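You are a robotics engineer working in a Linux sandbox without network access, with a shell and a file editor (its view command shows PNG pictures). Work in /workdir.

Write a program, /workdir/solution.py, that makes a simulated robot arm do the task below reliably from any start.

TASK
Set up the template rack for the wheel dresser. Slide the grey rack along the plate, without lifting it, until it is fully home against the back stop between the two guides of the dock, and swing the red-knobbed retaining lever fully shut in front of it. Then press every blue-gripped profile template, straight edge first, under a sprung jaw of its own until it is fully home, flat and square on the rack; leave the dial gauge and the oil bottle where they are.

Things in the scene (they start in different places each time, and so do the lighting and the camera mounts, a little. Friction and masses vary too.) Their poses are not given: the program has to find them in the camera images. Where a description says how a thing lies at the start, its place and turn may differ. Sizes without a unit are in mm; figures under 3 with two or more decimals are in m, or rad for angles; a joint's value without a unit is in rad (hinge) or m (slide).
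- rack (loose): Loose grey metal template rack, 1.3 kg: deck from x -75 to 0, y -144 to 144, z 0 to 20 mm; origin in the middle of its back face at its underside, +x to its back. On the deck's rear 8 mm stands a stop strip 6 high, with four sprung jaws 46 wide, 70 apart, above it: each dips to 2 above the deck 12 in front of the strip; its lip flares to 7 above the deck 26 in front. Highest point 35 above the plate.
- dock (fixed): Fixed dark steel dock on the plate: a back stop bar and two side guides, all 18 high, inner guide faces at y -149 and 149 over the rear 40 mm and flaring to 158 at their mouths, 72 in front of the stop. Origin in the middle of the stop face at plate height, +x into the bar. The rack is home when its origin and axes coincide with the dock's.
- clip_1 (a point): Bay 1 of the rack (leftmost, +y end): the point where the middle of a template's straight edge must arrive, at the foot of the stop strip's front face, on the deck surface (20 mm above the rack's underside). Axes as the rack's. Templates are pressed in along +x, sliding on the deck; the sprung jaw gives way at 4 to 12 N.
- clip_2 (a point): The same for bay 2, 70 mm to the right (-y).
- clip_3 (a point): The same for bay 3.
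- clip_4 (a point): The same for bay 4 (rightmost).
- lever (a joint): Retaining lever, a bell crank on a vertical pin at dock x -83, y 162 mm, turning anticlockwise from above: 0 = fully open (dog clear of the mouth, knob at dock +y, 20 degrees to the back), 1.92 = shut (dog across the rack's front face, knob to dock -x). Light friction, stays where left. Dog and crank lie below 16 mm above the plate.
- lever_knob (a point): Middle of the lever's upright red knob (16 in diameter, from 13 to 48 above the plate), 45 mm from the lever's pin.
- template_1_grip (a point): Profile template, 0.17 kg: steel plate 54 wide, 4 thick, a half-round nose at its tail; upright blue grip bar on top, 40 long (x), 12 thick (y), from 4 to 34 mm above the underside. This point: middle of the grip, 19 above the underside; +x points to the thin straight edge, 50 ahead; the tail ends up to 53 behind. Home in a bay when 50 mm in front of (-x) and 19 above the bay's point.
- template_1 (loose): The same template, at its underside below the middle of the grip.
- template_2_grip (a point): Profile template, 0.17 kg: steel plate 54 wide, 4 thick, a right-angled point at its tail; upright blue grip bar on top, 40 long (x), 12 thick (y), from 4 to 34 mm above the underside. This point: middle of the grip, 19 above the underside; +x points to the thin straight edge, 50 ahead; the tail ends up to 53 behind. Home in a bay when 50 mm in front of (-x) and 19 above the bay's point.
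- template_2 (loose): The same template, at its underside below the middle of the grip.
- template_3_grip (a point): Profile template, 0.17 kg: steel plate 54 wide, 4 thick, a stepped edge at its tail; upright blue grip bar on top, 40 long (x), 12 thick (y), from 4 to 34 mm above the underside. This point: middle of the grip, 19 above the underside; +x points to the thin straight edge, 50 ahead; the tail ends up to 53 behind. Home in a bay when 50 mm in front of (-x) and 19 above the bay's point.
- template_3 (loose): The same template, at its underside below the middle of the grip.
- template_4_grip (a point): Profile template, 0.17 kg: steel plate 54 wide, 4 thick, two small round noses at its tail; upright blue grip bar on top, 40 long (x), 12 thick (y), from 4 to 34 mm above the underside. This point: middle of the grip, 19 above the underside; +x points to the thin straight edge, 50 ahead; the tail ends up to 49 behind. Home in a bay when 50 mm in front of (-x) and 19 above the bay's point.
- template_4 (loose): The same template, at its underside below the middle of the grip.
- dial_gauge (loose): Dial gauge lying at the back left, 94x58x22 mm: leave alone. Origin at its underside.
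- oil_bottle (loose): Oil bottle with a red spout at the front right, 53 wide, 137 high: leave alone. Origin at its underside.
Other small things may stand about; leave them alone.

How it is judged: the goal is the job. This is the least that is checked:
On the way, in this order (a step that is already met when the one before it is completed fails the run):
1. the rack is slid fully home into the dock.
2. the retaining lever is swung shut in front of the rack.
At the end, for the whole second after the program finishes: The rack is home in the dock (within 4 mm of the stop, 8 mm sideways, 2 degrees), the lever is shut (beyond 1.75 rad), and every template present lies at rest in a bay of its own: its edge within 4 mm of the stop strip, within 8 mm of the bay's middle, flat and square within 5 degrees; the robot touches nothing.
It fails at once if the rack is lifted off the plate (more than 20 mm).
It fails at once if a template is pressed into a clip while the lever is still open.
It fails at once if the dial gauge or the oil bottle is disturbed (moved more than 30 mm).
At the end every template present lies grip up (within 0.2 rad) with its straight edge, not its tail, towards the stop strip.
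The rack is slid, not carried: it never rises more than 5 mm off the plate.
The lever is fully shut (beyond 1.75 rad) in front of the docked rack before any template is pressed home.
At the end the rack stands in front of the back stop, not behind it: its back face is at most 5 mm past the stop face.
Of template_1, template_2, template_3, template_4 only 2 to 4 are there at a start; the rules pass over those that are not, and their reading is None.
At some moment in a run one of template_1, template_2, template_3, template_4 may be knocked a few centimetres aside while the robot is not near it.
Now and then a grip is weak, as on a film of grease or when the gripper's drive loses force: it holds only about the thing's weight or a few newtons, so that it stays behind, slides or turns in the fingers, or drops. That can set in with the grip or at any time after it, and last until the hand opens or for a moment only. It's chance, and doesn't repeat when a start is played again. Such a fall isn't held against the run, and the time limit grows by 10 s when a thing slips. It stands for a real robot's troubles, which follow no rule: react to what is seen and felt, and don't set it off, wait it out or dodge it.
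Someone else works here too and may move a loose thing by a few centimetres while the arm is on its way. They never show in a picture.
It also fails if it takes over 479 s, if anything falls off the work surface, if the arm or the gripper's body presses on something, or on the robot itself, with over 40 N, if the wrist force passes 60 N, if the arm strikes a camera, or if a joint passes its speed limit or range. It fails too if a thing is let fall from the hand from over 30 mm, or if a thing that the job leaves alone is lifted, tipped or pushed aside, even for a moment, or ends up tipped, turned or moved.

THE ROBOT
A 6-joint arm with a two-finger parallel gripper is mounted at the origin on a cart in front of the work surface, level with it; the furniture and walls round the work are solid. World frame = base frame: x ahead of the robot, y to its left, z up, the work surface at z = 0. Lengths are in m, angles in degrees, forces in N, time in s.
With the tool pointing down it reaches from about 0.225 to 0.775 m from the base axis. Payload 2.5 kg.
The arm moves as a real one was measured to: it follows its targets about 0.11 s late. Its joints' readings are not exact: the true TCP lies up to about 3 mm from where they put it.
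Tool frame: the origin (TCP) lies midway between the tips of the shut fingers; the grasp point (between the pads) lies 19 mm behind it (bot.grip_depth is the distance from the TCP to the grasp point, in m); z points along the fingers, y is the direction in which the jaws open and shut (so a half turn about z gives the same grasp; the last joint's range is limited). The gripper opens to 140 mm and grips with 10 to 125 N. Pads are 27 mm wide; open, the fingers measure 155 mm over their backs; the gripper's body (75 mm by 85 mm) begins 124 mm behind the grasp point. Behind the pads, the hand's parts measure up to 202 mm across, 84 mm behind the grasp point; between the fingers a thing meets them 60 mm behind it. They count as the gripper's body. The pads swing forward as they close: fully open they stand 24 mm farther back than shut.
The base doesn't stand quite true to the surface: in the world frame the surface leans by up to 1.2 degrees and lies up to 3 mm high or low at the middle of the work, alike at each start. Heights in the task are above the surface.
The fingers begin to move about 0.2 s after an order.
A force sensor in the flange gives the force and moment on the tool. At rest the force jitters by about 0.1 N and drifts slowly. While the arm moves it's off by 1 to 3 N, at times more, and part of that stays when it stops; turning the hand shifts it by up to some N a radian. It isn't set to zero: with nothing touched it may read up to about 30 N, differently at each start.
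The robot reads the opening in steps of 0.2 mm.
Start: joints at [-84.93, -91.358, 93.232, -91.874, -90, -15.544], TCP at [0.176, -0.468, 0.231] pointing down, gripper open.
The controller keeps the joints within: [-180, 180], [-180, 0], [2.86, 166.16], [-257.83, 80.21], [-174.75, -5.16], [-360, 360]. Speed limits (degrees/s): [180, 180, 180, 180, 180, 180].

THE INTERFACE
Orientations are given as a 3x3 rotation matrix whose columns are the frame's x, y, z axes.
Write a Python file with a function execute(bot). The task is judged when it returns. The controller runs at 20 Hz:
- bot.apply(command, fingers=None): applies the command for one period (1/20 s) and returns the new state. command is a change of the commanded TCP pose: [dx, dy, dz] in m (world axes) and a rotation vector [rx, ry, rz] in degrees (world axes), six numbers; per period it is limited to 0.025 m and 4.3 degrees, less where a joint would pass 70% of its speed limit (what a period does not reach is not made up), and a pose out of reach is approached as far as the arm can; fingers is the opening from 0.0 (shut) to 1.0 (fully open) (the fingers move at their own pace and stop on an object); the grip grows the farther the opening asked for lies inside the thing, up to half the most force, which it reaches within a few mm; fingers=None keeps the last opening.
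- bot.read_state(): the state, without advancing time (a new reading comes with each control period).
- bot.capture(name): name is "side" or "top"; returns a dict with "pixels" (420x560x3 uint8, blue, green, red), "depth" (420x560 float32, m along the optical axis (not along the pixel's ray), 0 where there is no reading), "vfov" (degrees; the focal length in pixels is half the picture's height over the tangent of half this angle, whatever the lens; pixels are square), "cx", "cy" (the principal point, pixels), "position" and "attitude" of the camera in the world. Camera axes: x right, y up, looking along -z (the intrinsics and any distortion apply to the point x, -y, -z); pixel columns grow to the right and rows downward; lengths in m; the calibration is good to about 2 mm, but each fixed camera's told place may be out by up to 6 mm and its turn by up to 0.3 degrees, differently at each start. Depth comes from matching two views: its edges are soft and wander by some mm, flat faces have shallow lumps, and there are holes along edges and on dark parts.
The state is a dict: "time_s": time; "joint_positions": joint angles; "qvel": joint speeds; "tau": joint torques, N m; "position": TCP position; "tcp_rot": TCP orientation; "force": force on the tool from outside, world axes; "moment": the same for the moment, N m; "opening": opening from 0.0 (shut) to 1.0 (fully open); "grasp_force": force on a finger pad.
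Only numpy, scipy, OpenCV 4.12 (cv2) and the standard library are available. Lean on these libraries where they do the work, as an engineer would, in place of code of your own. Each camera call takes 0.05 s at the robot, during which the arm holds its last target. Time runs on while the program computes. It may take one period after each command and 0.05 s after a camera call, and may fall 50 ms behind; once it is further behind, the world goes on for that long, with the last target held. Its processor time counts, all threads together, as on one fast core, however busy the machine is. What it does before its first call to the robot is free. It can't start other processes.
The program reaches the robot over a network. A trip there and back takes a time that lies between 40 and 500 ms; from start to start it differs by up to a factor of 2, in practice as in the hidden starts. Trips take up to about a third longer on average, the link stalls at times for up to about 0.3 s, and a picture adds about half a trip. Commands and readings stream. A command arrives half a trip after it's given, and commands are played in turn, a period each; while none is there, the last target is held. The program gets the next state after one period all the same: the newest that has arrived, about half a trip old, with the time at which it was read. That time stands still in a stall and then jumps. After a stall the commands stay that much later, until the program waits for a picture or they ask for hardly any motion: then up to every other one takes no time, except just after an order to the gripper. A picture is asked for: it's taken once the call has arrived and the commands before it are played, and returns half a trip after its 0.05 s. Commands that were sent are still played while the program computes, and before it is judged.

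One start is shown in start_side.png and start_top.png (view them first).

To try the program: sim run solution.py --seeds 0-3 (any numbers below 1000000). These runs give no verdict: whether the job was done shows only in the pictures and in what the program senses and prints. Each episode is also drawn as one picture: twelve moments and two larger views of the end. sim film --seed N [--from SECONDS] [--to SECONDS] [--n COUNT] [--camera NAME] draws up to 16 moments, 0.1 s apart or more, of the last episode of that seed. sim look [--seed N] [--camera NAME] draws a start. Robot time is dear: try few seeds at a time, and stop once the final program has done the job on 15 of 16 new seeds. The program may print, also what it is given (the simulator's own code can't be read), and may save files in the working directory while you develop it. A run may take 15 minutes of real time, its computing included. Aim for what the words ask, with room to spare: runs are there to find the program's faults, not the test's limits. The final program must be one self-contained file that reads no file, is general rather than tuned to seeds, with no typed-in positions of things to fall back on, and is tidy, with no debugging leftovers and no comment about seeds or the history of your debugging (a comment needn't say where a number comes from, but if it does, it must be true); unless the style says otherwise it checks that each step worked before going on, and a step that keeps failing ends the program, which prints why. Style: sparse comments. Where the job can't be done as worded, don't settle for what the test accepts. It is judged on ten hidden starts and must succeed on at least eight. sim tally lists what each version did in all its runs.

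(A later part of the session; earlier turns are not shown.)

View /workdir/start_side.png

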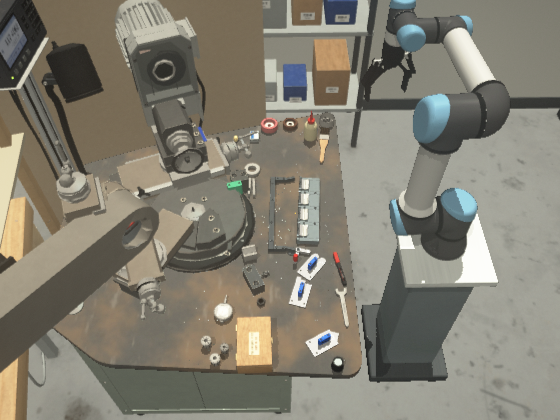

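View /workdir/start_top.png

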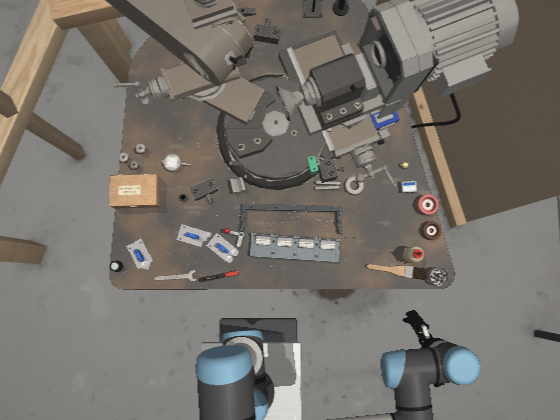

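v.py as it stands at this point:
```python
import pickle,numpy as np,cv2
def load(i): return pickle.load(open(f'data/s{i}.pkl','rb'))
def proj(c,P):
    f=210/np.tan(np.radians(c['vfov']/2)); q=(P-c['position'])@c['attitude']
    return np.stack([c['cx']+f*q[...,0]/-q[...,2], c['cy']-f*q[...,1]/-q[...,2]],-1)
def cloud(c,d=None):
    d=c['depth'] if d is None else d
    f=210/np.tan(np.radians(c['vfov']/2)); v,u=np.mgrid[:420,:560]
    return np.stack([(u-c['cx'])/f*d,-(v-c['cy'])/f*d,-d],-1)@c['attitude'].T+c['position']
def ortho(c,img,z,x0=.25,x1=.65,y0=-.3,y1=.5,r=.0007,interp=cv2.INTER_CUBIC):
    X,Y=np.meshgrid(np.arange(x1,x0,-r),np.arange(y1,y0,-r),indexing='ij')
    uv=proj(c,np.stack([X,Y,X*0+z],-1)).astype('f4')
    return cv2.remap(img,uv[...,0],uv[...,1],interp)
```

```bash
cd /workdir; cat > solution.py <<'E'
"""Dock the template rack, shut its lever and press every template into a bay.

Lengths are in mm and angles in rad, in a frame levelled with the plate (z = 0 on it).
A pose is (x, y, yaw). The cameras find things; touching the dock ties them to the arm.
"""
from dataclasses import dataclass

import cv2
import numpy as np
from scipy import ndimage, optimize
from scipy.spatial.transform import Rotation

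PERIOD = 0.05
LAG = 0.9
REACH = 775
WORK_MIDDLE = np.array([500.0, -50.0, 0.0])
WORK_X, WORK_Y = (310, 670), (-600, 520)
PARK = (265, -160)
TRAVEL_Z, HOVER_Z, CARRY_Z = 150, 70, 64

PAD_HALF, FINGER = 13.5, 7.5
GUIDE_Y = 149
RACK_DEPTH, RACK_HALF, DECK_Z = 75, 144, 20
BAYS = (105, 35, -35, -105)
SEATED_X, ENTRY_X = -58, -89
PIN, CRANK = (-83, 162), 45
KNOB_OPEN, KNOB_Z, LEVER_SHUT = np.radians(70), 31, 1.92
SHEET, GRIP_Z, GRIP_THICK, GRIP_LONG = 4, 19, 12, 40
HOLD_Z = 5.5


class Failure(Exception):
    """The job cannot go on."""


class Retry(Exception):
    """A step went wrong in a way that a fresh look may put right."""


# ---------------------------------------------------------------- geometry

def wrap(angle, period=2 * np.pi):
    return (angle + period / 2) % period - period / 2


def unit(angle):
    return np.stack([np.cos(angle), np.sin(angle)], -1)


def place(pose, points):
    c, s = unit(pose[2])
    return np.asarray(points, float) @ np.array([[c, s], [-s, c]]) + pose[:2]


def local(pose, points):
    return place((0, 0, -pose[2]), np.asarray(points, float) - pose[:2])


def relative(frame, pose):
    return np.r_[local(frame, pose[:2]), wrap(pose[2] - frame[2])]


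def at_height(points, z):
    points = np.asarray(points, float)
    return np.concatenate([points, np.full_like(points[..., :1], z)], -1)


def arc(x, y, radius, start, stop):
    return list((x, y) + radius * unit(np.radians(np.linspace(start, stop, 7))))


def outline(*lines):
    """Points just inside and just outside polylines that have the inside on their left."""
    pairs = []
    for line in lines:
        line = np.array(line, float)
        for a, b in zip(line, line[1:]):
            length = np.linalg.norm(b - a)
            count = int(round(length / 2))
            for i in range(count):
                point = a + (b - a) * (i + 0.5) / count
                inward = np.array([a[1] - b[1], b[0] - a[0]]) * 2.5 / length
                pairs.append((point + inward, point - inward))
    return np.array(pairs)


RACK_EDGES = outline([(-4, RACK_HALF), (-RACK_DEPTH, RACK_HALF),
                      (-RACK_DEPTH, -RACK_HALF), (-4, -RACK_HALF)])
LEVER_EDGES = outline([(6.5, 10), (6.5, 35)], [(-6.5, 35), (-6.5, 10)],
                      [(10, -5), (30, -5)], [(30, 5), (10, 5)], arc(0, 0, 9.5, 150, 300))
SIDE_EDGES = outline([(-33, -27), (48, -27)], [(48, 27), (-33, 27)])
STRAIGHT_EDGE = outline([(50, -26), (50, 26)])
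TAIL_EDGES = [
    outline([(-35, 27)] + arc(-35, 0, 18, 90, 270) + [(-35, -27)]),
    outline([(-35, 27), (-35, 18), (-53, 0), (-35, -18), (-35, -27)]),
    outline([(-35, 27), (-35, 9), (-44, 9), (-44, -9), (-53, -9), (-53, -27)]),
    outline(arc(-36, 13.5, 13, 100, 250), arc(-36, -13.5, 13, 110, 260)),
]
HOLE_EDGES = np.array([(np.add(hole, 5.5 * unit(a)), hole) for hole in ((38, 19.5), (38, -19.5))
                       for a in np.arange(8) * np.pi / 4])
RACK_BOXES = [(-RACK_DEPTH, 0, -RACK_HALF, RACK_HALF)]
DOCK_BOXES = [(0, 18, -165, 165), (-68, 0, GUIDE_Y, 166), (-68, 0, -166, -GUIDE_Y)]


# ------------------------------------------------------------------ vision

class View:
    """Shots from one camera, with its pose carried into the plate frame."""

    def __init__(self, shots, turn, shift):
        shot = shots[0]
        self.pixels = np.mean([s["pixels"] for s in shots], 0, dtype=np.float32)
        depths = np.array([s["depth"] for s in shots])
        self.depth = 1000 * depths.sum(0) / np.maximum((depths > 0).sum(0), 1)
        self.focal = self.depth.shape[0] / 2 / np.tan(np.radians(shot["vfov"]) / 2)
        self.centre = np.array([shot["cx"], shot["cy"]])
        self.attitude = turn @ shot["attitude"]
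        self.position = turn @ (1000 * np.asarray(shot["position"])) + shift
        blue, green, red = cv2.split(self.pixels)
        self.grey = cv2.GaussianBlur((blue + green) / 2, (0, 0), 0.5)
        self.blue = np.clip(((blue - np.maximum(green, red)) / (blue + 20) - 0.14) / 0.16, 0, 1)
        self.red = np.clip(((red - np.maximum(green, blue)) / (red + 20) - 0.27) / 0.2, 0, 1)

    def rays(self, u, v):
        x, y = (u - self.centre[0]) / self.focal, (self.centre[1] - v) / self.focal
        return np.stack([x, y, -np.ones_like(x)], -1) @ self.attitude.T

    def cloud(self):
        v, u = np.nonzero(self.depth)
        points = self.position + self.rays(u, v) * self.depth[v, u, None]
        return points[in_work_area(points)]

    def sample(self, image, points):
        q = (points - self.position) @ self.attitude
        u = self.centre[0] - self.focal * q[..., 0] / q[..., 2]
        v = self.centre[1] + self.focal * q[..., 1] / q[..., 2]
        return ndimage.map_coordinates(image, [v, u], order=1, mode="nearest")

    def along_sight(self, xy, z_from, z_to):
        """Where the line of sight through a point passes another height."""
        eye = self.position
        return eye[:2] + (xy - eye[:2]) * (z_to - eye[2]) / (z_from - eye[2])

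    def blobs(self, image, z):
        """Pose and area of each coloured patch, taken to lie at height z."""
        labels, _ = ndimage.label(ndimage.binary_dilation(image > 0.5), np.ones((3, 3)))
        found = []
        for v, u in ndimage.value_indices(labels, ignore_value=0).values():
            rays, weights = self.rays(u, v), image[v, u]
            distance = (z - self.position[2]) / rays[:, 2:]
            points = (self.position + rays * distance)[:, :2]
            middle = np.average(points, 0, weights)
            area = weights.sum() * (distance.mean() / self.focal) ** 2
            if area > 50 and in_work_area(middle) and np.linalg.norm(middle) < REACH:
                axis = np.linalg.eigh(np.cov(points.T, aweights=weights))[1][:, 1]
                found.append((np.r_[middle, np.arctan2(axis[1], axis[0])], area))
        return found

    def contrast(self, edges, pose, z, scale=0.25):
        """How much brighter an outline is inside than outside, from -1 to 1, in light or shade."""
        level = np.log(self.sample(self.grey, at_height(place(pose, edges), z)) + 5)
        return np.tanh((level[:, 0] - level[:, 1]) / scale).mean()

    def fit(self, edges, pose, z, penalty=lambda pose: 0):
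        steps = np.array([1, 1, 1 / np.abs(edges).max()])

        def cost(d):
            return penalty(pose + d * steps) - self.contrast(edges, pose + d * steps, z, 0.6)

        start = min(np.mgrid[-6:7:3, -6:7:3, -6:7:3].reshape(3, -1).T, key=cost)
        simplex = start + np.vstack([np.zeros(3), 1.5 * np.eye(3)])
        best = optimize.minimize(cost, start, method="Nelder-Mead",
                                 options={"initial_simplex": simplex, "xatol": 0.05})
        return pose + best.x * steps


def in_work_area(points):
    x, y = points[..., 0], points[..., 1]
    return (x > WORK_X[0]) & (x < WORK_X[1]) & (y > WORK_Y[0]) & (y < WORK_Y[1])


def levelling(normal):
    return Rotation.align_vectors([[0, 0, 1]], [normal])[0].as_matrix()


class Camera:
    def __init__(self, bot, name):
        self.bot, self.name = bot, name
        shots = [bot.capture(name) for _ in range(3)]
        points = View(shots, np.eye(3), np.zeros(3)).cloud() - WORK_MIDDLE
        terms, plane = at_height(points[:, :2], 1), np.zeros(3)
        for band in (30, 12, 8, 6, 6, 6):
            near = np.abs(terms @ plane - points[:, 2]) < band
            plane = np.linalg.lstsq(terms[near], points[near, 2], rcond=None)[0]
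        self.normal = np.array([-plane[0], -plane[1], 1])
        self.turn = levelling(self.normal)
        self.shift = WORK_MIDDLE - self.turn @ (WORK_MIDDLE + (0, 0, plane[2]))
        self.view = View(shots, self.turn, self.shift)

    def look(self):
        self.view = View([self.bot.capture(self.name)], self.turn, self.shift)
        return self.view

    def correct(self, offset):
        self.shift[:2] += offset
        self.view.position[:2] += offset


def match_relief(view, boxes, low, ignore=None):
    """Pose at which a footprint of boxes best covers what stands higher than low."""
    cell, half = 2, 100
    points = view.cloud()
    points = points[np.abs(points[:, 2]) < 45]
    if ignore is not None:
        points = points[~ignore(points[:, :2])]
    bins = [np.arange(a - half * cell, b + half * cell + 1, cell) for a, b in (WORK_X, WORK_Y)]
    votes, counts = (
        cv2.GaussianBlur(np.histogram2d(*points[:, :2].T, bins, weights=w)[0], (0, 0), 1.2)
        for w in (np.clip((points[:, 2] - low) / 6, -1, 1), None))
    relief = (votes / (counts + 0.03)).astype(np.float32)
    grid = np.moveaxis(np.mgrid[-half:half + 1, -half:half + 1], 0, -1) * cell

    def trial(yaw):
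        x, y = np.moveaxis(place((0, 0, -yaw), grid), -1, 0)
        outside = np.min([np.max([x0 - x, x - x1, y0 - y, y - y1], 0) for x0, x1, y0, y1 in boxes], 0)
        kernel = (np.clip(-outside / 2, -1, 1) * np.clip((14 - outside) / 4, 0, 1)).astype(np.float32)
        _, score, _, (j, i) = cv2.minMaxLoc(cv2.matchTemplate(relief, kernel, cv2.TM_CCORR))
        return score / np.abs(kernel).sum(), WORK_X[0] + (i + 0.5) * cell, WORK_Y[0] + (j + 0.5) * cell, yaw

    best = max(map(trial, np.radians(np.arange(-32, 33, 4))))
    for step in np.radians([2, 1, 0.5, 0.25]):
        best = max(best, trial(best[3] - step), trial(best[3] + step))
    return np.array(best[1:]), best[0]


def rough_rack(view):
    pose, score = match_relief(view, RACK_BOXES, 12)
    if score < 0.35:
        raise Retry("the rack cannot be made out")
    return pose


def find_rack(view):
    return view.fit(RACK_EDGES, rough_rack(view), DECK_Z)


def on_rack(rack, points, margin):
    offset = np.abs(local(rack, points) + (RACK_DEPTH / 2, 0))
    return (offset < (RACK_DEPTH / 2 + margin, RACK_HALF + margin)).all(-1)


def find_dock(view, rack):
    pose, score = match_relief(view, DOCK_BOXES, 8, lambda points: on_rack(rack, points, 8))
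    if score < 0.3:
        raise Retry("the dock cannot be made out")
    return pose


def find_knob(view, dock):
    pin = place(dock, PIN)
    knobs = [(abs(np.linalg.norm(pose[:2] - pin) - CRANK), *pose[:2])
             for pose, _ in view.blobs(view.red, KNOB_Z)]
    if not knobs or min(knobs)[0] > 30:
        raise Retry("the lever's knob cannot be made out")
    return np.array(min(knobs)[1:])


def find_pin(view, dock):
    knob, pin = find_knob(view, dock), place(dock, PIN)
    guess = np.r_[pin, np.arctan2(*(knob - pin)[::-1])]
    return view.fit(LEVER_EDGES, guess, 14,
                    lambda pose: 0.005 * np.sum((place(pose, (CRANK, 0)) - knob) ** 2))[:2]


def lever_angle(view, dock):
    x, y = local(dock, find_knob(view, dock)) - PIN
    return wrap(np.arctan2(y, x) - KNOB_OPEN)


@dataclass
class Template:
    pose: np.ndarray
    height: float
    plain: bool  # lies flat on the plate, and its straight edge is known


def fit_template(views, guess):
    """Best outline fit for one heading: (evidence for this heading, quality of the fit, pose)."""
    body = np.vstack([SIDE_EDGES, STRAIGHT_EDGE])
    evidence, quality, poses = [], [], []
    for view in views:
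        pose = view.fit(body, poses[0] if poses else guess, SHEET)
        tail = max(TAIL_EDGES, key=lambda edges: view.contrast(edges, pose, SHEET))
        pose = view.fit(np.vstack([body, tail]), pose, SHEET)
        evidence.append(sum(view.contrast(e, pose, SHEET) for e in (STRAIGHT_EDGE, tail, HOLE_EDGES)))
        quality.append(view.contrast(body, pose, SHEET))
        poses.append(pose)
    turn = wrap(poses[1][2] - poses[0][2])
    if abs(turn) < np.radians(3):
        poses[0][2] += turn / 2
    return np.mean(evidence), np.mean(quality), poses[0]


def find_grips(view):
    return [pose for pose, area in view.blobs(view.blue, GRIP_Z) if 200 < area < 1800]


def grip_height(top, side, grip):
    """Height of a template's underside, from the two lines of sight to its grip."""
    others = find_grips(side)
    misses = [(np.linalg.norm(top.along_sight(grip[:2], GRIP_Z, GRIP_Z + h)
                              - side.along_sight(other[:2], GRIP_Z, GRIP_Z + h)), h)
              for other in others for h in range(-10, 46)]
    if misses and min(misses)[0] < 10:
        return min(misses)[1]
    points = top.cloud()
    near = points[np.linalg.norm(points[:, :2] - grip[:2], axis=1) < 15, 2]
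    return np.percentile(np.r_[near, 0], 90) - 30


def find_templates(top, side):
    templates = []
    for grip in find_grips(top):
        height = max(grip_height(top, side, grip), 0)
        if height < 9:
            worse, (evidence, quality, pose) = sorted(
                (fit_template((top, side), grip + (0, 0, turn)) for turn in (0, np.pi)),
                key=lambda fit: fit[0])
            if evidence - worse[0] > 0.3 and quality > 0.4 and np.linalg.norm((pose - grip)[:2]) < 4:
                templates.append(Template(pose, 0, True))
                continue
        xy = top.along_sight(grip[:2], GRIP_Z, GRIP_Z + height)
        templates.append(Template(np.r_[xy, grip[2]], height, False))
    return templates


def hand_clearance(view, xy, yaw, z, gap):
    """Room between the lowered hand and whatever stands taller than a grip."""
    points = view.cloud()
    points = points[points[:, 2] > z + 45]
    half_span = gap / 2 + np.interp(points[:, 2] - z, (45, 70, 160), (14, 35, 58))
    x, y = np.abs(local(np.r_[xy, yaw], points[:, :2])).T
    return np.maximum(x - 20, y - half_span).min(initial=100)


# --------------------------------------------------------------------- arm

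class Arm:
    """Moves the hand, pointing square at the plate."""

    def __init__(self, bot, normal):
        self.bot = bot
        self.turn = levelling(normal)
        self.shift = WORK_MIDDLE - self.turn @ WORK_MIDDLE
        self.state = bot.read_state()
        self.target, self.yaw = self.position, self.measured_yaw
        self.rotation = Rotation.from_matrix(self.state["tcp_rot"])
        self.bias = np.zeros(3)

    @property
    def position(self):
        return self.turn @ (1000 * np.asarray(self.state["position"])) + self.shift

    @property
    def measured_yaw(self):
        x = (self.turn @ self.state["tcp_rot"])[:, 0]
        return np.arctan2(x[1], x[0])

    @property
    def force(self):
        return self.turn @ self.state["force"] - self.bias

    @property
    def gap(self):
        return 140 * self.state["opening"]

    @property
    def time(self):
        return self.state["time_s"]

    def step(self, target=None, yaw=None, gap=None):
        target = self.target if target is None else np.array(target, float)
        self.yaw = self.yaw if yaw is None else yaw
        rotation = Rotation.from_matrix(self.turn.T) * Rotation.from_euler("xz", [np.pi, self.yaw])
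        command = np.r_[(target - self.target) @ self.turn / 1000,
                        (rotation * self.rotation.inv()).as_rotvec(degrees=True)]
        self.target, self.rotation = target, rotation
        self.state = self.bot.apply(command, None if gap is None else gap / 140)

    def wait(self, seconds):
        end = self.time + seconds
        for _ in range(round(seconds / PERIOD)):
            self.step()
        while self.time < end - PERIOD:
            self.step()

    def move(self, xy=None, z=None, yaw=None, speed=300):
        start, start_yaw = self.target, self.yaw
        way = np.r_[start[:2] if xy is None else xy, start[2] if z is None else z] - start
        turn = 0 if yaw is None else yaw - start_yaw
        length = np.linalg.norm(way)
        seconds = max(np.pi / 2 * max(length / speed, abs(turn) / 1.25), np.sqrt(length / 160), 0.2)
        for share in (1 - np.cos(np.linspace(0, np.pi, int(seconds / PERIOD) + 2)[1:])) / 2:
            self.step(start + share * way, start_yaw + share * turn)

    def settle(self):
        """Wait until the free hand has arrived, and zero the force reading."""
        end = self.time + 4
        while self.lead(100) > 0.2:
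            if self.time > end:
                raise Retry("the hand did not arrive where it was sent")
            self.step()
        self.wait(0.1)
        readings = []
        for _ in range(3):
            self.step()
            readings.append(self.force)
        self.bias = self.bias + np.mean(readings, 0)

    def lead(self, radius):
        return np.hypot(np.linalg.norm(self.target - self.position),
                        radius * wrap(self.yaw - self.measured_yaw))

    def creep(self, goal, lead, limit, yaw=None, radius=100):
        """Feel the way to the goal; True if something stopped the hand.

        The target never runs more than `lead` ahead of the last reading, which bounds
        the force of a contact however late the readings come.
        """
        start, start_yaw = self.target, self.yaw
        way, turn = goal - start, 0 if yaw is None else yaw - start_yaw
        length = max(np.hypot(np.linalg.norm(way), radius * turn), 1e-6)
        heading = way / max(np.linalg.norm(way), 1e-6)
        done, resisted, mark, mark_time = 0, 0, 0, self.time
        while done < length:
            before = self.time
            if not resisted:
                done = min(length, done + np.clip(lead - self.lead(radius), 0, lead / 10))
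            self.step(start + way * done / length, start_yaw + turn * done / length)
            if self.time > before:
                resisted = resisted + 1 if -self.force @ heading > limit else 0
            if done > mark + 0.3:
                mark, mark_time = done, self.time
            if resisted > 3 or self.time > mark_time + 2.5 or np.linalg.norm(self.force) > 36:
                return True
        return False

    def touch(self, way, lead):
        """Where the hand meets something along the way."""
        self.settle()
        if not self.creep(self.target + way, lead, 5):
            raise Retry("nothing was felt where a surface should be")
        return self.position

    def relax(self):
        self.move(self.position[:2], self.position[2])

    def open(self, gap):
        self.step(gap=gap)
        end = self.time + 4
        while abs(self.gap - gap) > 2 and self.time < end:
            self.step()

    def close(self, width):
        """Grip a thing of known width, rising if that presses it down."""
        for gap in np.arange(self.gap, width - 8, -1.0):
            self.step(self.target + (0, 0, 0.2 * (self.force[2] > 10)), gap=gap)
        self.step(gap=0)
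        for _ in range(round((LAG + 0.3) / PERIOD)):
            self.step(self.target + (0, 0, 0.2 * (self.force[2] > 10)))
        self.check_grip(width)

    def check_grip(self, width):
        if abs(self.gap - width) > 4:
            self.wait(0.5)
        if abs(self.gap - width) > 4:
            raise Retry(f"the fingers stand {self.gap:.0f} mm apart on a {width} mm grip")


# --------------------------------------------------------------------- job

class Job:
    def __init__(self, bot):
        self.top, self.side = Camera(bot, "top"), Camera(bot, "side")
        self.arm = Arm(bot, self.top.normal + self.side.normal)
        self.dock = self.rack = None
        self.count = 0
        self.rack_felt_home = self.lever_swung = False
        self.presses = [0] * len(BAYS)
        self.felt_home = [False] * len(BAYS)

    def run(self):
        self.repeat("find the dock", self.locate_dock, 3)
        self.repeat("dock and lock the rack", self.secure_rack, 9)
        self.repeat("seat the templates", self.seat_next, self.count + 10)

    def repeat(self, name, step, tries):
        """Take a step, and look again, until it finds nothing left to do."""
        reason = "it did not stay done"
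        for _ in range(tries):
            try:
                if step():
                    return
            except Retry as trouble:
                reason = trouble
                print(f"{self.arm.time:.0f} s, {name}: {trouble}")
            self.survey()
        raise Failure(f"could not {name}: {reason}")

    def survey(self):
        arm = self.arm
        arm.move(z=max(arm.target[2], 110))
        arm.move(PARK, TRAVEL_Z, np.clip(arm.yaw, -np.pi / 2, np.pi / 2), speed=400)
        self.side.look()
        self.top.look()

    def hover(self, xy, yaw, gap, z=HOVER_Z):
        """Bring the empty hand over a place, by the nearer of its two equivalent turns."""
        yaw = min((wrap(yaw), wrap(yaw + np.pi)), key=lambda a: abs(a - self.arm.yaw) + abs(a))
        self.arm.step(gap=gap)
        self.arm.move(xy, yaw=yaw, speed=400)
        self.arm.move(z=z)
        self.arm.open(gap)

    def locate_dock(self):
        """Feel the plate, the stop and both guides, and line the cameras up with the result."""
        arm, top = self.arm, self.top.view
        dock = find_dock(top, find_rack(top))
        pin = find_pin(top, dock)
        self.side.correct(find_knob(top, dock) - find_knob(self.side.view, dock))
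        self.count = len(find_grips(top))
        ahead, left = (at_height(unit(dock[2] + a), 0) for a in (0, np.pi / 2))
        print('DBG cam dock', dock, 'pin', local(dock, pin), self.count)

        self.hover(place(dock, (-PAD_HALF - 20, 0)), dock[2], 0)
        if on_rack(rough_rack(self.side.look()), arm.target[:2], PAD_HALF + 10):
            arm.move(z=42)
        else:
            arm.move(z=7)
        plate = arm.touch((0, 0, -8 - arm.target[2]), 1.0)[2]
        if plate > 8:
            raise Retry("the dock is not clear")
        arm.shift[2] -= plate
        arm.target[2] -= plate
        arm.move(z=6)
        dock[0] += local(dock, arm.touch(40 * ahead, 2.0)[:2])[0] + PAD_HALF

        stops, guides, doubt = [], [], 20
        for sign in (1, -1):
            wall = sign * (GUIDE_Y - FINGER)
            arm.move(arm.position[:2] - 7 * ahead[:2])
            arm.move(place(dock, (-PAD_HALF - 7, wall - sign * doubt)))
            guides.append(arm.touch(2 * doubt * sign * left, 2.5)[:2])
            dock[:2] += (local(dock, guides[-1])[1] - wall) * left[:2]
            arm.move(place(dock, (-PAD_HALF - 5, wall - sign * 8)))
            stops.append(arm.touch(14 * ahead, 1.6)[:2])
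            doubt = 7
        arm.move(arm.position[:2] - 7 * ahead[:2])
        dock[2] = np.arctan2(*(stops[0] - stops[1])[::-1]) - np.pi / 2
        stops, guides = local(dock, stops), local(dock, guides)
        print('DBG', arm.time, 'plate', plate, stops, guides)
        if abs(guides[0, 1] - guides[1, 1] - 2 * (GUIDE_Y - FINGER)) > 6:
            raise Retry("the guides were not felt the right distance apart")
        dock[:2] = place(dock, (stops[:, 0].mean() + PAD_HALF, guides[:, 1].mean()))
        self.dock = dock
        for camera in (self.top, self.side):
            camera.correct(place(dock, PIN) - pin)
        print('DBG dock', dock, 'offset', place(dock, PIN) - pin)
        self.survey()
        return True

    def secure_rack(self):
        self.rack = find_rack(self.top.view)
        x, y, yaw = relative(self.dock, self.rack)
        lever = lever_angle(self.top.view, self.dock)
        print('DBG', self.arm.time, 'rack', x, y, np.degrees(yaw), 'lever', lever)
        if self.rack_felt_home and abs(x) < 3.5 and abs(y) < 8 and abs(yaw) < np.radians(1.5):
            if self.lever_swung and lever > LEVER_SHUT - 0.11:
                self.rack = np.r_[place(self.dock, (0, y)), self.dock[2]]
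                return True
            self.swing_lever(lever, LEVER_SHUT)
            self.lever_swung = True
            return False
        self.rack_felt_home = self.lever_swung = False
        if lever > 0.35:
            self.swing_lever(lever, 0)
        elif x > -45:
            self.push_rack(x, y, RACK_HALF * abs(yaw))
        else:
            self.lead_rack_in(x)
            self.push_rack(-36, 0, 0)
        return False

    def lead_rack_in(self, x):
        """Grip the rack across its deck, square it up and slide it in between the guides."""
        arm, middle, wide = self.arm, -RACK_DEPTH / 2, RACK_DEPTH + 32
        before = rough_rack(self.side.view)
        self.hover(place(self.rack, (middle, 0)), self.rack[2] + np.pi / 2, wide, 40)
        moved = relative(before, rough_rack(self.side.look()))
        print('DBG moved', moved)
        if np.linalg.norm(moved[:2]) > 9 or abs(moved[2]) > np.radians(4):
            raise Retry("the rack has been moved")
        arm.move(z=1.5)
        arm.settle()
        try:
            arm.close(RACK_DEPTH)
            print('DBG', arm.time, 'grip', arm.gap, arm.force, arm.target[2], arm.state['grasp_force'])
            yaw = arm.yaw + wrap(self.dock[2] - self.rack[2])
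            for back in (x, -36):
                goal = at_height(place(self.dock, (back + middle, 0)), arm.target[2])
                if arm.creep(goal, 3.2, 24, yaw):
                    arm.relax()
                    raise Retry("the rack caught on its way in")
                print('DBG', arm.time, 'slid', arm.gap, arm.force)
            arm.wait(LAG)
            arm.check_grip(RACK_DEPTH)
        finally:
            arm.open(RACK_DEPTH + 20)
        arm.move(z=50)

    def push_rack(self, x, y, slack):
        """Push on the front face with both fingers until the rack is felt to meet the stop."""
        arm, behind = self.arm, RACK_DEPTH + PAD_HALF
        self.hover(place(self.dock, (x - behind - 5 - slack, y)), self.dock[2], 70, 50)
        now = relative(self.dock, rough_rack(self.side.look()))
        print('DBG side rack', now)
        if now[0] < x - 5:
            arm.move(place(self.dock, (now[0] - behind - 10 - slack, y)))
        arm.move(z=3)
        arm.settle()
        stopped = arm.creep(at_height(place(self.dock, (6 - behind, y)), 3), 2.8, 20)
        short = -behind - local(self.dock, arm.position[:2])[0]
        print('DBG', arm.time, 'pushed', stopped, short, arm.force, arm.lead(0))
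        arm.move(arm.position[:2] - 6 * unit(self.dock[2]))
        if not stopped or abs(short) > 2:
            raise Retry(f"the rack stopped {short:.1f} mm short of home")
        self.rack_felt_home = True

    def swing_lever(self, start, end):
        """Lead the knob round its arc between loose fingers, feeling for the end of its travel."""
        arm, z, sign = self.arm, 28, np.sign(end - start)

        def knob(angle):
            return at_height(place(self.dock, PIN + CRANK * unit(KNOB_OPEN + angle)), z)

        self.hover(knob(start)[:2], self.dock[2] + KNOB_OPEN + start, 34)
        offset = arm.yaw - start
        arm.move(z=z)
        arm.settle()
        arm.open(20)
        nearly = end - sign * min(0.3, abs(end - start))
        for angle in np.arange(start, nearly, sign * 0.012):
            arm.step(knob(angle), offset + angle)
            if np.linalg.norm(arm.force) > 10:
                nearly = angle
                break
        for angle in np.arange(nearly, end + sign * 0.2, sign * 0.1)[1:]:
            if arm.creep(knob(angle), 2.2, 9, offset + angle, 0):
                break
        print('DBG', arm.time, 'lever', wrap(arm.measured_yaw - offset), arm.force, arm.gap)
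        arm.relax()
        arm.open(32)

    def bay_error(self, template, bay):
        """Pose of a template, taken to lie on the deck, from its home in a bay."""
        xy = self.top.view.along_sight(template.pose[:2], template.height + GRIP_Z, DECK_Z + GRIP_Z)
        return np.r_[local(self.rack, xy) - (SEATED_X, BAYS[bay]),
                     wrap(template.pose[2] - self.rack[2], np.pi)]

    def seat_next(self):
        templates = find_templates(self.top.view, self.side.view)
        self.count = max(self.count, len(templates))
        print('DBG', self.arm.time, [(relative(self.rack, t.pose).round(2).tolist(), t.height, t.plain) for t in templates])
        entered, loose = {}, []
        for template in templates:
            bays = [bay for bay in range(len(BAYS)) if self.presses[bay] and template.height > 10
                    and (np.abs(self.bay_error(template, bay)) < (24, 12, 0.25)).all()]
            if bays:
                entered[bays[0]] = template
            else:
                loose.append(template)
        for bay in set(range(len(BAYS))) - set(entered):
            self.presses[bay], self.felt_home[bay] = 0, False
        print('DBG errs', {b: self.bay_error(t, b).round(2).tolist() for b, t in entered.items()})

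        for bay, template in entered.items():
            error = self.bay_error(template, bay)
            if self.felt_home[bay] and (np.abs(error) < (3.5, 5, 0.11)).all():
                continue
            pose = np.r_[place(self.rack, error[:2] + (SEATED_X, BAYS[bay])), self.rack[2]]
            if self.presses[bay] < 2 and abs(error[1]) < 5:
                self.grasp(Template(pose, DECK_Z, True))
                self.press(bay)
            else:
                self.restage(Template(pose, DECK_Z, True), loose)
            return False
        if not loose:
            self.check_finished(len(entered))
            return True

        template = min(loose, key=lambda t: np.linalg.norm(t.pose[:2] - self.rack[:2]))
        others = [t for t in loose if t is not template]
        room = [hand_clearance(self.top.view, template.pose[:2], template.pose[2] + turn,
                               template.height + SHEET, width + 24)
                for turn, width in ((0, GRIP_THICK), (np.pi / 2, GRIP_LONG))]
        print('DBG room', room)
        endwise = room[0] < min(8, room[1])
        if endwise or not template.plain:
            self.restage(template, others, endwise)
        else:
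            self.install(template, self.choose_bay(template, loose, entered))
        return False

    def check_finished(self, seated):
        if seated < max(self.count, 2):
            raise Retry("a template is missing from view")
        if lever_angle(self.top.view, self.dock) < LEVER_SHUT - 0.15:
            raise Failure("the lever has come open")

    def choose_bay(self, template, loose, entered):
        """Fill outwards on each side, so that nothing is carried over a seated template."""
        sides = [local(self.rack, t.pose[:2])[1] > 0 for t in loose]
        from_left = local(self.rack, template.pose[:2])[1] > 0
        free = sorted(set(range(len(BAYS))) - set(entered), reverse=not from_left)
        if not free:
            raise Failure("there are more templates than bays")
        return free[:sides.count(from_left)][-1]

    def has_moved(self, template):
        """Whether the side camera, which sees under the hand, shows a grip's blue in a new place."""
        grid = np.moveaxis(np.mgrid[-70:71:2, -70:71:2], 0, -1)
        points = at_height(template.pose[:2] + grid, template.height + GRIP_Z)
        before, now = (view.sample(view.blue, points) for view in (self.side.view, self.side.look()))
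        fresh = (now > 0.8) & ~ndimage.binary_dilation(before > 0.3, iterations=2)
        print('DBG fresh', fresh.sum(), (now > .8).sum(), (before > .8).sum())
        return fresh.sum() > 10

    def grasp(self, template, endwise=False):
        """Feel for the steel on either side of the grip, and close just above it."""
        arm, width = self.arm, GRIP_LONG if endwise else GRIP_THICK
        self.hover(template.pose[:2], template.pose[2] + endwise * np.pi / 2, width + 24,
                   template.height + 60)
        if self.has_moved(template):
            raise Retry("the template has been moved")
        doubt = 4 if template.plain else 18
        arm.move(z=template.height + SHEET + doubt)
        steel = arm.touch((0, 0, -2 * doubt - 3), 1.1)[2]
        arm.move(z=steel + 2)
        try:
            arm.wait(LAG - 0.3)
            arm.close(width)
        except Retry:
            arm.open(width + 24)
            raise
        print('DBG', arm.time, 'steel', steel, arm.target[2], arm.gap, arm.force, arm.state['grasp_force'])

    def carry(self, xy, turn, width):
        arm = self.arm
        arm.move(z=max(CARRY_Z, arm.target[2] + 25), speed=150)
        inward = -np.sign(local(self.rack, arm.target[:2])[1])
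        arm.wait(LAG - 0.3)
        arm.check_grip(width)
        if np.linalg.norm(arm.target[:2] - xy) > 200:
            arm.move(arm.target[:2] + (0, 50 * inward))
        arm.move(xy, yaw=arm.yaw + turn)
        arm.check_grip(width)

    def set_down(self, width):
        arm = self.arm
        arm.move(z=HOLD_Z + 22)
        arm.settle()
        arm.check_grip(width)
        arm.creep(at_height(arm.target[:2], 2), 1.6, 10)
        arm.relax()
        arm.open(width + 24)

    def free_spot(self, others):
        spots = place(self.rack, [(-155, y) for y in (0, -50, -100, -150, 40)])
        return max(spots, key=lambda spot: min([120] + [np.linalg.norm(spot - t.pose[:2]) for t in others]))

    def restage(self, template, others, endwise=False):
        """Lay an awkwardly placed template on the clear plate in front of the rack."""
        arm, width = self.arm, GRIP_LONG if endwise else GRIP_THICK
        print(f"{arm.time:.0f} s: moving an awkwardly placed template to a clear spot")
        self.grasp(template, endwise)
        x, y, yaw = relative(self.rack, template.pose)
        if on_rack(self.rack, template.pose[:2], 12):
            arm.creep(at_height(place(self.rack, (ENTRY_X - 3, y)), arm.target[2] + 0.3), 2.5, 22)
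        self.carry(self.free_spot(others), wrap(np.pi / 2 - yaw, np.pi), width)
        self.set_down(width)

    def install(self, template, bay):
        arm = self.arm
        self.grasp(template)
        origin, turn = arm.target[:2], wrap(self.rack[2] - template.pose[2])
        self.carry(place(self.rack, (-140, BAYS[bay])), turn, GRIP_THICK)
        arm.move(place(self.rack, (ENTRY_X, BAYS[bay])), DECK_Z + HOLD_Z + 14)
        arm.settle()
        arm.check_grip(GRIP_THICK)
        xy = arm.target[:2]
        landed = (arm.creep(at_height(xy, DECK_Z + HOLD_Z + 2), 2.0, 5)
                  or arm.creep(at_height(xy, DECK_Z + HOLD_Z - 4), 0.9, 4))
        deck = arm.position[2]
        print('DBG', arm.time, 'deck', landed, deck, arm.force)
        arm.check_grip(GRIP_THICK)
        if not landed or abs(deck - DECK_Z - HOLD_Z) > 2.5:
            self.carry(origin, -turn, GRIP_THICK)
            self.set_down(GRIP_THICK)
            raise Retry("the template slipped in the fingers")
        arm.move(z=deck + 0.5)
        self.press(bay)

    def press(self, bay):
        arm = self.arm
        self.presses[bay] += 1
        goal = at_height(place(self.rack, (SEATED_X + 7, BAYS[bay])), arm.target[2])
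        stopped = arm.creep(goal, 2.6, 22)
        short = SEATED_X - local(self.rack, arm.position[:2])[0]
        print('DBG', arm.time, 'press', bay, stopped, short, arm.force, arm.lead(0), arm.gap)
        arm.move(arm.position[:2] - 0.4 * unit(self.rack[2]))
        arm.open(GRIP_THICK + 20)
        self.felt_home[bay] = stopped and abs(short) < 3
        if not self.felt_home[bay]:
            raise Retry(f"the template was not felt to reach the strip of bay {bay + 1}")


def execute(bot):
    job = Job(bot)
    try:
        job.run()
    except Failure as failure:
        print(f"Stopped: {failure}")
    else:
        print(f"Done: rack home, lever shut, {job.count} templates seated")
E
cat > e2.py <<'E'
import sys,time
from solution import *
from v import load
np.set_printoptions(precision=2,suppress=True,linewidth=200)
class B:
    def __init__(s,d): s.d=d;s.i=0
    def capture(s,n): s.i+=1; return s.d[n][s.i%len(s.d[n])]
ims=[]
for i in range(24):
    b=B(load(i));T,S=Camera(b,'top'),Camera(b,'side');t=T.view
    t0=time.process_time()
    r0,sc=match_relief(t,RACK_BOXES,12);t1=time.process_time();r=find_rack(t);d=find_dock(t,r);pin=find_pin(t,d)
    o=find_knob(t,d)-find_knob(S.view,d);S.correct(o);s=S.view
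    print(i,'rack',relative(d,r),'r0',relative(r,r0),round(sc,2),'side',relative(r,rough_rack(s)),'pin',local(d,pin)-PIN,'spin',find_pin(s,d)-pin,'lev %.2f'%lever_angle(t,d),'%.2f'%(t1-t0))
    t0=time.process_time();ts=find_templates(t,s);t1=time.process_time()
    for g,k in zip(find_grips(t),ts):
        f=sorted([fit_template((t,s),g+(0,0,a)) for a in(0,np.pi)],key=lambda f:-f[0])
        print('     ',k.plain,grip_height(t,s,g),np.array([f[0][0],f[0][0]-f[1][0],f[0][1]]),(g-f[0][2])[:2],round(np.degrees(wrap(g[2]-f[0][2][2],np.pi)),1),round(hand_clearance(t,g[:2],g[2],4,36)),'%.2f'%(t1-t0))
    X,Y=np.mgrid[640:350:-1.2,460:-520:-1.2];P=at_height(np.stack([X,Y],-1),4)
    im=np.dstack([t.sample(t.pixels[...,c],P) for c in range(3)]).astype('u1').copy()
    px=lambda p:(int(round((460-p[1])/1.2)),int(round((640-p[0])/1.2)))
    for k in ts: cv2.line(im,px(place(k.pose,(50,27))),px(place(k.pose,(50,-27))),(0,0,255),1)
    for pose,bx in((r,RACK_BOXES),(d,DOCK_BOXES)):
        for a,b_,c,e in bx: cv2.polylines(im,[np.array([px(t.along_sight(p,19,4)) for p in place(pose,[(a,c),(b_,c),(b_,e),(a,e)])])],True,(0,255,0))
    cv2.circle(im,px(t.along_sight(pin,14,4)),1,(0,0,255));ims.append(im)
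cv2.imwrite('a.png',np.vstack([np.hstack([ims[a],ims[b]]) for a,b in((0,2),(4,11),(14,17),(20,23),(21,18))]))
E
python3 e2.py
```

View /workdir/a.png

```text
0 rack [-91.92 -31.47  -0.07] r0 [1.82 1.6  0.01] 0.81 side [-0.18  1.46  0.  ] pin [-1.08 -0.83] spin [-1.26 -0.51] lev 0.21 0.73
      True 0 [2.6  1.14 0.94] [0.79 0.31] 0.7 41 0.63
      True 0 [2.38 1.03 0.85] [-0.33 -0.8 ] -1.2 11 0.63
      True 1 [2.45 1.53 0.94] [0.51 0.45] -3.4 67 0.63
      True 1 [2.63 1.76 0.95] [0.43 0.63] -1.4 100 0.63
1 rack [-93.05 -30.78  -0.02] r0 [ 1.16 -0.04  0.  ] 0.8 side [-0.77  2.04 -0.  ] pin [-1.93 -1.89] spin [-0.02 -0.14] lev 0.18 0.69
      True -2 [2.56 1.15 0.95] [0.15 0.83] -0.4 50 0.51
      True -4 [2.14 1.4  0.93] [ 0.58 -0.76] 1.9 69 0.51
      True -2 [2.66 1.5  0.94] [-0.23  0.08] -0.2 76 0.51
      True 1 [2.34 1.41 0.94] [0.37 1.38] -0.1 100 0.51
2 rack [-87.98 -13.74  -0.14] r0 [ 0.62 -0.39 -0.  ] 0.8 side [ 0.98 -2.36  0.02] pin [2.13 0.01] spin [-0.83  0.37] lev 0.03 0.54
      True -4 [2.31 1.26 0.83] [ 0.56 -1.09] -0.2 55 0.48
      True 0 [2.53 1.28 0.91] [0.15 0.54] -0.1 34 0.48
      True 0 [2.51 1.66 0.94] [-0.18 -0.03] -0.4 50 0.48
      True 0 [2.55 1.25 0.9 ] [0.11 0.16] 0.7 100 0.48
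3 rack [-97.4  -28.75  -0.1 ] r0 [ 0.84  2.1  -0.01] 0.81 side [-0.81 -2.06  0.01] pin [-1.29 -0.91] spin [-0.71 -0.68] lev 0.23 0.58
      True 2 [2.62 1.9  0.94] [0.44 0.51] 0.4 75 0.24
      True -1 [2.64 1.35 0.92] [0.24 0.13] -0.1 44 0.24
4 rack [-86.11  -8.71   0.13] r0 [ 1.98  0.66 -0.  ] 0.78 side [ 1.67 -1.32 -0.  ] pin [-1.96  0.38] spin [-0.75  0.36] lev 0.20 0.53
      True -5 [2.38 0.9  0.82] [ 0.89 -1.17] 0.6 51 0.43
      True 3 [2.49 1.56 0.91] [-0.24 -0.12] 0.9 80 0.43
      True -2 [2.5  1.8  0.95] [ 0.19 -0.44] -3.3 100 0.43
5 rack [-92.84 -10.12  -0.02] r0 [ 1.03  0.13 -0.  ] 0.79 side [0.88 4.13 0.01] pin [ 2.78 -0.22] spin [-0.91  0.84] lev -0.00 0.65
      True -6 [2.08 1.3  0.95] [0.66 0.11] 1.5 40 0.57
      True 0 [2.5  1.06 0.95] [0.62 0.46] 0.4 70 0.57
      True 3 [2.62 1.83 0.95] [0.63 1.12] 2.7 72 0.57
6 rack [-81.31 -18.89  -0.04] r0 [ 1.66 -0.43 -0.01] 0.8 side [-2.21 -2.67 -0.03] pin [-0.37 -0.89] spin [0.23 0.01] lev 0.19 0.65
      True -1 [2.57 1.13 0.96] [0.14 0.78] -0.3 51 0.38
      True 1 [2.44 1.05 0.84] [ 0.32 -1.11] 1.2 66 0.38
7 rack [-84.16 -17.73  -0.11] r0 [ 2.18 -0.04  0.  ] 0.79 side [ 0.19 -0.25 -0.  ] pin [-1.32  0.33] spin [-0.95 -0.63] lev 0.18 0.74
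      True 1 [2.59 1.17 0.92] [0.06 0.61] 1.0 27 0.53
      True 1 [2.5  1.53 0.92] [0.06 1.12] 0.3 100 0.53
      True 2 [2.52 1.19 0.93] [0.3  0.43] -0.9 90 0.53
8 rack [-84.08 -30.33  -0.03] r0 [ 2.97  1.24 -0.  ] 0.78 side [0.97 1.24 0.02] pin [-1.5   0.13] spin [-0.    0.49] lev 0.05 0.59
      True 4 [2.63 1.15 0.93] [0.29 0.4 ] 0.6 42 0.56
      True 2 [2.44 1.13 0.94] [0.59 0.23] 1.3 100 0.56
      True 2 [2.56 1.78 0.95] [0.08 0.8 ] 1.2 75 0.56
9 rack [-87.06  -5.27   0.11] r0 [2.85 0.25 0.01] 0.79 side [0.88 0.55 0.03] pin [ 0.18 -0.5 ] spin [-0.63  0.28] lev -0.01 0.59
      True 2 [2.54 1.51 0.93] [0.13 0.54] -0.5 48 0.76
      True -1 [2.1  1.28 0.94] [ 0.47 -0.22] 0.7 62 0.76
      True 4 [2.54 1.12 0.93] [0.13 0.38] 1.9 59 0.76
      True 0 [2.51 1.69 0.95] [0.08 0.77] 0.6 89 0.76
10 rack [-90.36 -44.9    0.11] r0 [ 1.15  0.85 -0.01] 0.77 side [ 1.15  0.85 -0.01] pin [-3.33 -1.31] spin [-1.15  0.89] lev 0.21 0.60
      True 0 [2.22 0.99 0.83] [-0.05 -0.58] 0.6 76 0.55
      True 1 [2.53 1.64 0.91] [0.49 1.35] 2.5 66 0.55
      True -1 [2.48 1.1  0.93] [0.26 1.42] -1.2 100 0.55
11 rack [-95.78  -5.16  -0.09] r0 [ 1.53  2.34 -0.01] 0.81 side [ 2.2  -1.6   0.01] pin [-1.92 -1.92] spin [0.52 0.96] lev 0.29 0.55
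      True 0 [2.37 0.89 0.9 ] [-0.54  0.63] 4.1 26 0.50
      True -3 [2.07 1.05 0.95] [-0.22  0.18] 0.7 67 0.50
      True 1 [2.58 1.63 0.93] [0.55 1.24] 0.9 100 0.50
      True 0 [2.64 1.76 0.95] [0.35 0.93] -1.2 92 0.50
12 rack [-85.53  -3.33   0.03] r0 [ 1.61 -0.75 -0.01] 0.76 side [ 1.66 -2.74  0.01] pin [-0.34  0.51] spin [-0.57 -0.22] lev 0.21 0.54
      True 1 [2.31 1.57 0.94] [ 0.6  -0.16] 0.3 79 0.27
      True 0 [2.6  1.16 0.96] [0.34 0.63] -0.1 63 0.27
13 rack [-98.01  -3.84  -0.13] r0 [ 2.05  0.35 -0.  ] 0.8 side [ 0.43 -1.97  0.  ] pin [-2.07 -1.6 ] spin [ 0.15 -0.84] lev 0.30 0.59
      True -3 [2.46 1.02 0.95] [-0.22  0.07] -1.6 66 0.23
      True -1 [2.57 1.69 0.95] [0.2  0.68] 1.1 58 0.23
14 rack [-88.48 -24.19   0.05] r0 [3.   1.21 0.  ] 0.78 side [ 0.56 -2.54 -0.01] pin [-0.12 -1.79] spin [ 0.51 -0.49] lev 0.10 0.56
      True 1 [2.59 1.37 0.94] [0.8  1.05] 1.2 92 0.35
      True 0 [2.4  1.53 0.93] [0.77 1.01] -3.0 100 0.35
15 rack [-97.38 -21.01  -0.14] r0 [ 1.99 -0.93 -0.  ] 0.81 side [-2.   -1.24 -0.01] pin [-1.18 -1.97] spin [-0.29  0.07] lev 0.22 0.62
      True -2 [2.33 0.81 0.8 ] [ 1.69 -0.94] -2.4 61 0.38
      True -1 [2.57 1.76 0.95] [0.34 0.64] -0.7 10 0.38
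16 rack [-86.04 -34.7   -0.02] r0 [ 2.5   0.09 -0.01] 0.76 side [-1.07 -4.29  0.01] pin [-3.56 -0.18] spin [ 0.15 -0.09] lev 0.28 0.67
      True 0 [2.39 0.88 0.88] [ 0.39 -0.43] -0.0 45 0.48
      True -3 [2.64 1.76 0.97] [0.89 0.41] 0.3 59 0.48
      True -1 [2.51 1.64 0.95] [0.28 0.47] -2.4 67 0.48
17 rack [-84.26 -53.61  -0.08] r0 [ 1.84 -0.14  0.  ] 0.8 side [ 2.13 -2.12 -0.01] pin [-4.3  -4.57] spin [0.56 0.14] lev 0.17 0.57
      True -2 [2.28 1.32 0.91] [ 0.84 -1.1 ] 1.7 26 0.37
      True -1 [2.51 1.46 0.95] [0.73 0.41] -1.4 95 0.37
      True 1 [2.6  1.16 0.94] [0.67 1.53] 1.8 67 0.37
18 rack [-93.51 -51.42  -0.11] r0 [ 2.13  0.46 -0.  ] 0.81 side [ 0.4  -1.77  0.  ] pin [-4.63 -3.15] spin [0.02 0.6 ] lev 0.09 0.58
      True -1 [2.22 1.46 0.92] [ 0.3  -0.26] 0.8 34 0.73
      True -2 [2.58 1.42 0.93] [1.59 0.83] 1.0 91 0.73
      True -2 [2.58 1.58 0.92] [0.38 0.17] -0.5 59 0.73
      True -2 [2.56 1.21 0.93] [0.05 0.18] -0.7 100 0.73
19 rack [-91.29 -17.28   0.  ] r0 [ 2.04  0.57 -0.  ] 0.81 side [1.86 4.57 0.01] pin [ 2.44 -3.  ] spin [0.37 0.95] lev 0.01 0.61
      True -1 [2.35 1.69 0.94] [ 0.61 -0.49] 1.0 59 0.36
      True -1 [2.53 1.54 0.92] [0.59 1.6 ] -1.5 73 0.36
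      True -2 [2.66 1.28 0.93] [0.11 0.85] -0.5 100 0.36
20 rack [-85.62 -23.72   0.01] r0 [ 3.27 -1.25  0.  ] 0.77 side [-0.62  2.86  0.02] pin [ 2.13 -0.72] spin [-0.62  0.12] lev -0.01 0.55
      True 0 [2.53 1.5  0.95] [0.07 0.98] -0.6 56 0.35
      True -3 [2.26 1.12 0.68] [ 0.26 -2.46] -0.7 21 0.35
      True 0 [2.32 1.2  0.97] [-0.01  1.12] -3.1 86 0.35
21 rack [-82.62 -16.52   0.02] r0 [ 0.9   1.08 -0.  ] 0.81 side [ 0.9   1.08 -0.  ] pin [ 2.53 -0.81] spin [0.32 0.16] lev 0.18 0.58
      True 1 [2.33 1.34 0.94] [0.49 1.56] -1.9 85 0.27
      True -1 [2.53 1.92 0.95] [0.6 0.5] -0.1 100 0.27
22 rack [-86.11 -16.4    0.03] r0 [1.28 3.53 0.  ] 0.77 side [1.28 3.53 0.02] pin [ 0.14 -3.24] spin [-0.59  0.89] lev 0.11 0.55
      True 1 [2.56 1.01 0.95] [0.87 0.21] 0.4 62 0.23
      True 0 [2.48 1.43 0.95] [-0.29  0.24] -2.5 66 0.23
23 rack [-87.94  -7.1   -0.08] r0 [0.18 0.13 0.02] 0.79 side [ 2.44 -1.57  0.01] pin [-0.48  0.14] spin [1.15 0.82] lev 0.20 0.56
      True -6 [2.34 1.26 0.84] [ 0.75 -0.99] -1.1 66 0.22
      True 2 [2.54 1.06 0.93] [0.53 0.57] 0.3 100 0.22
```

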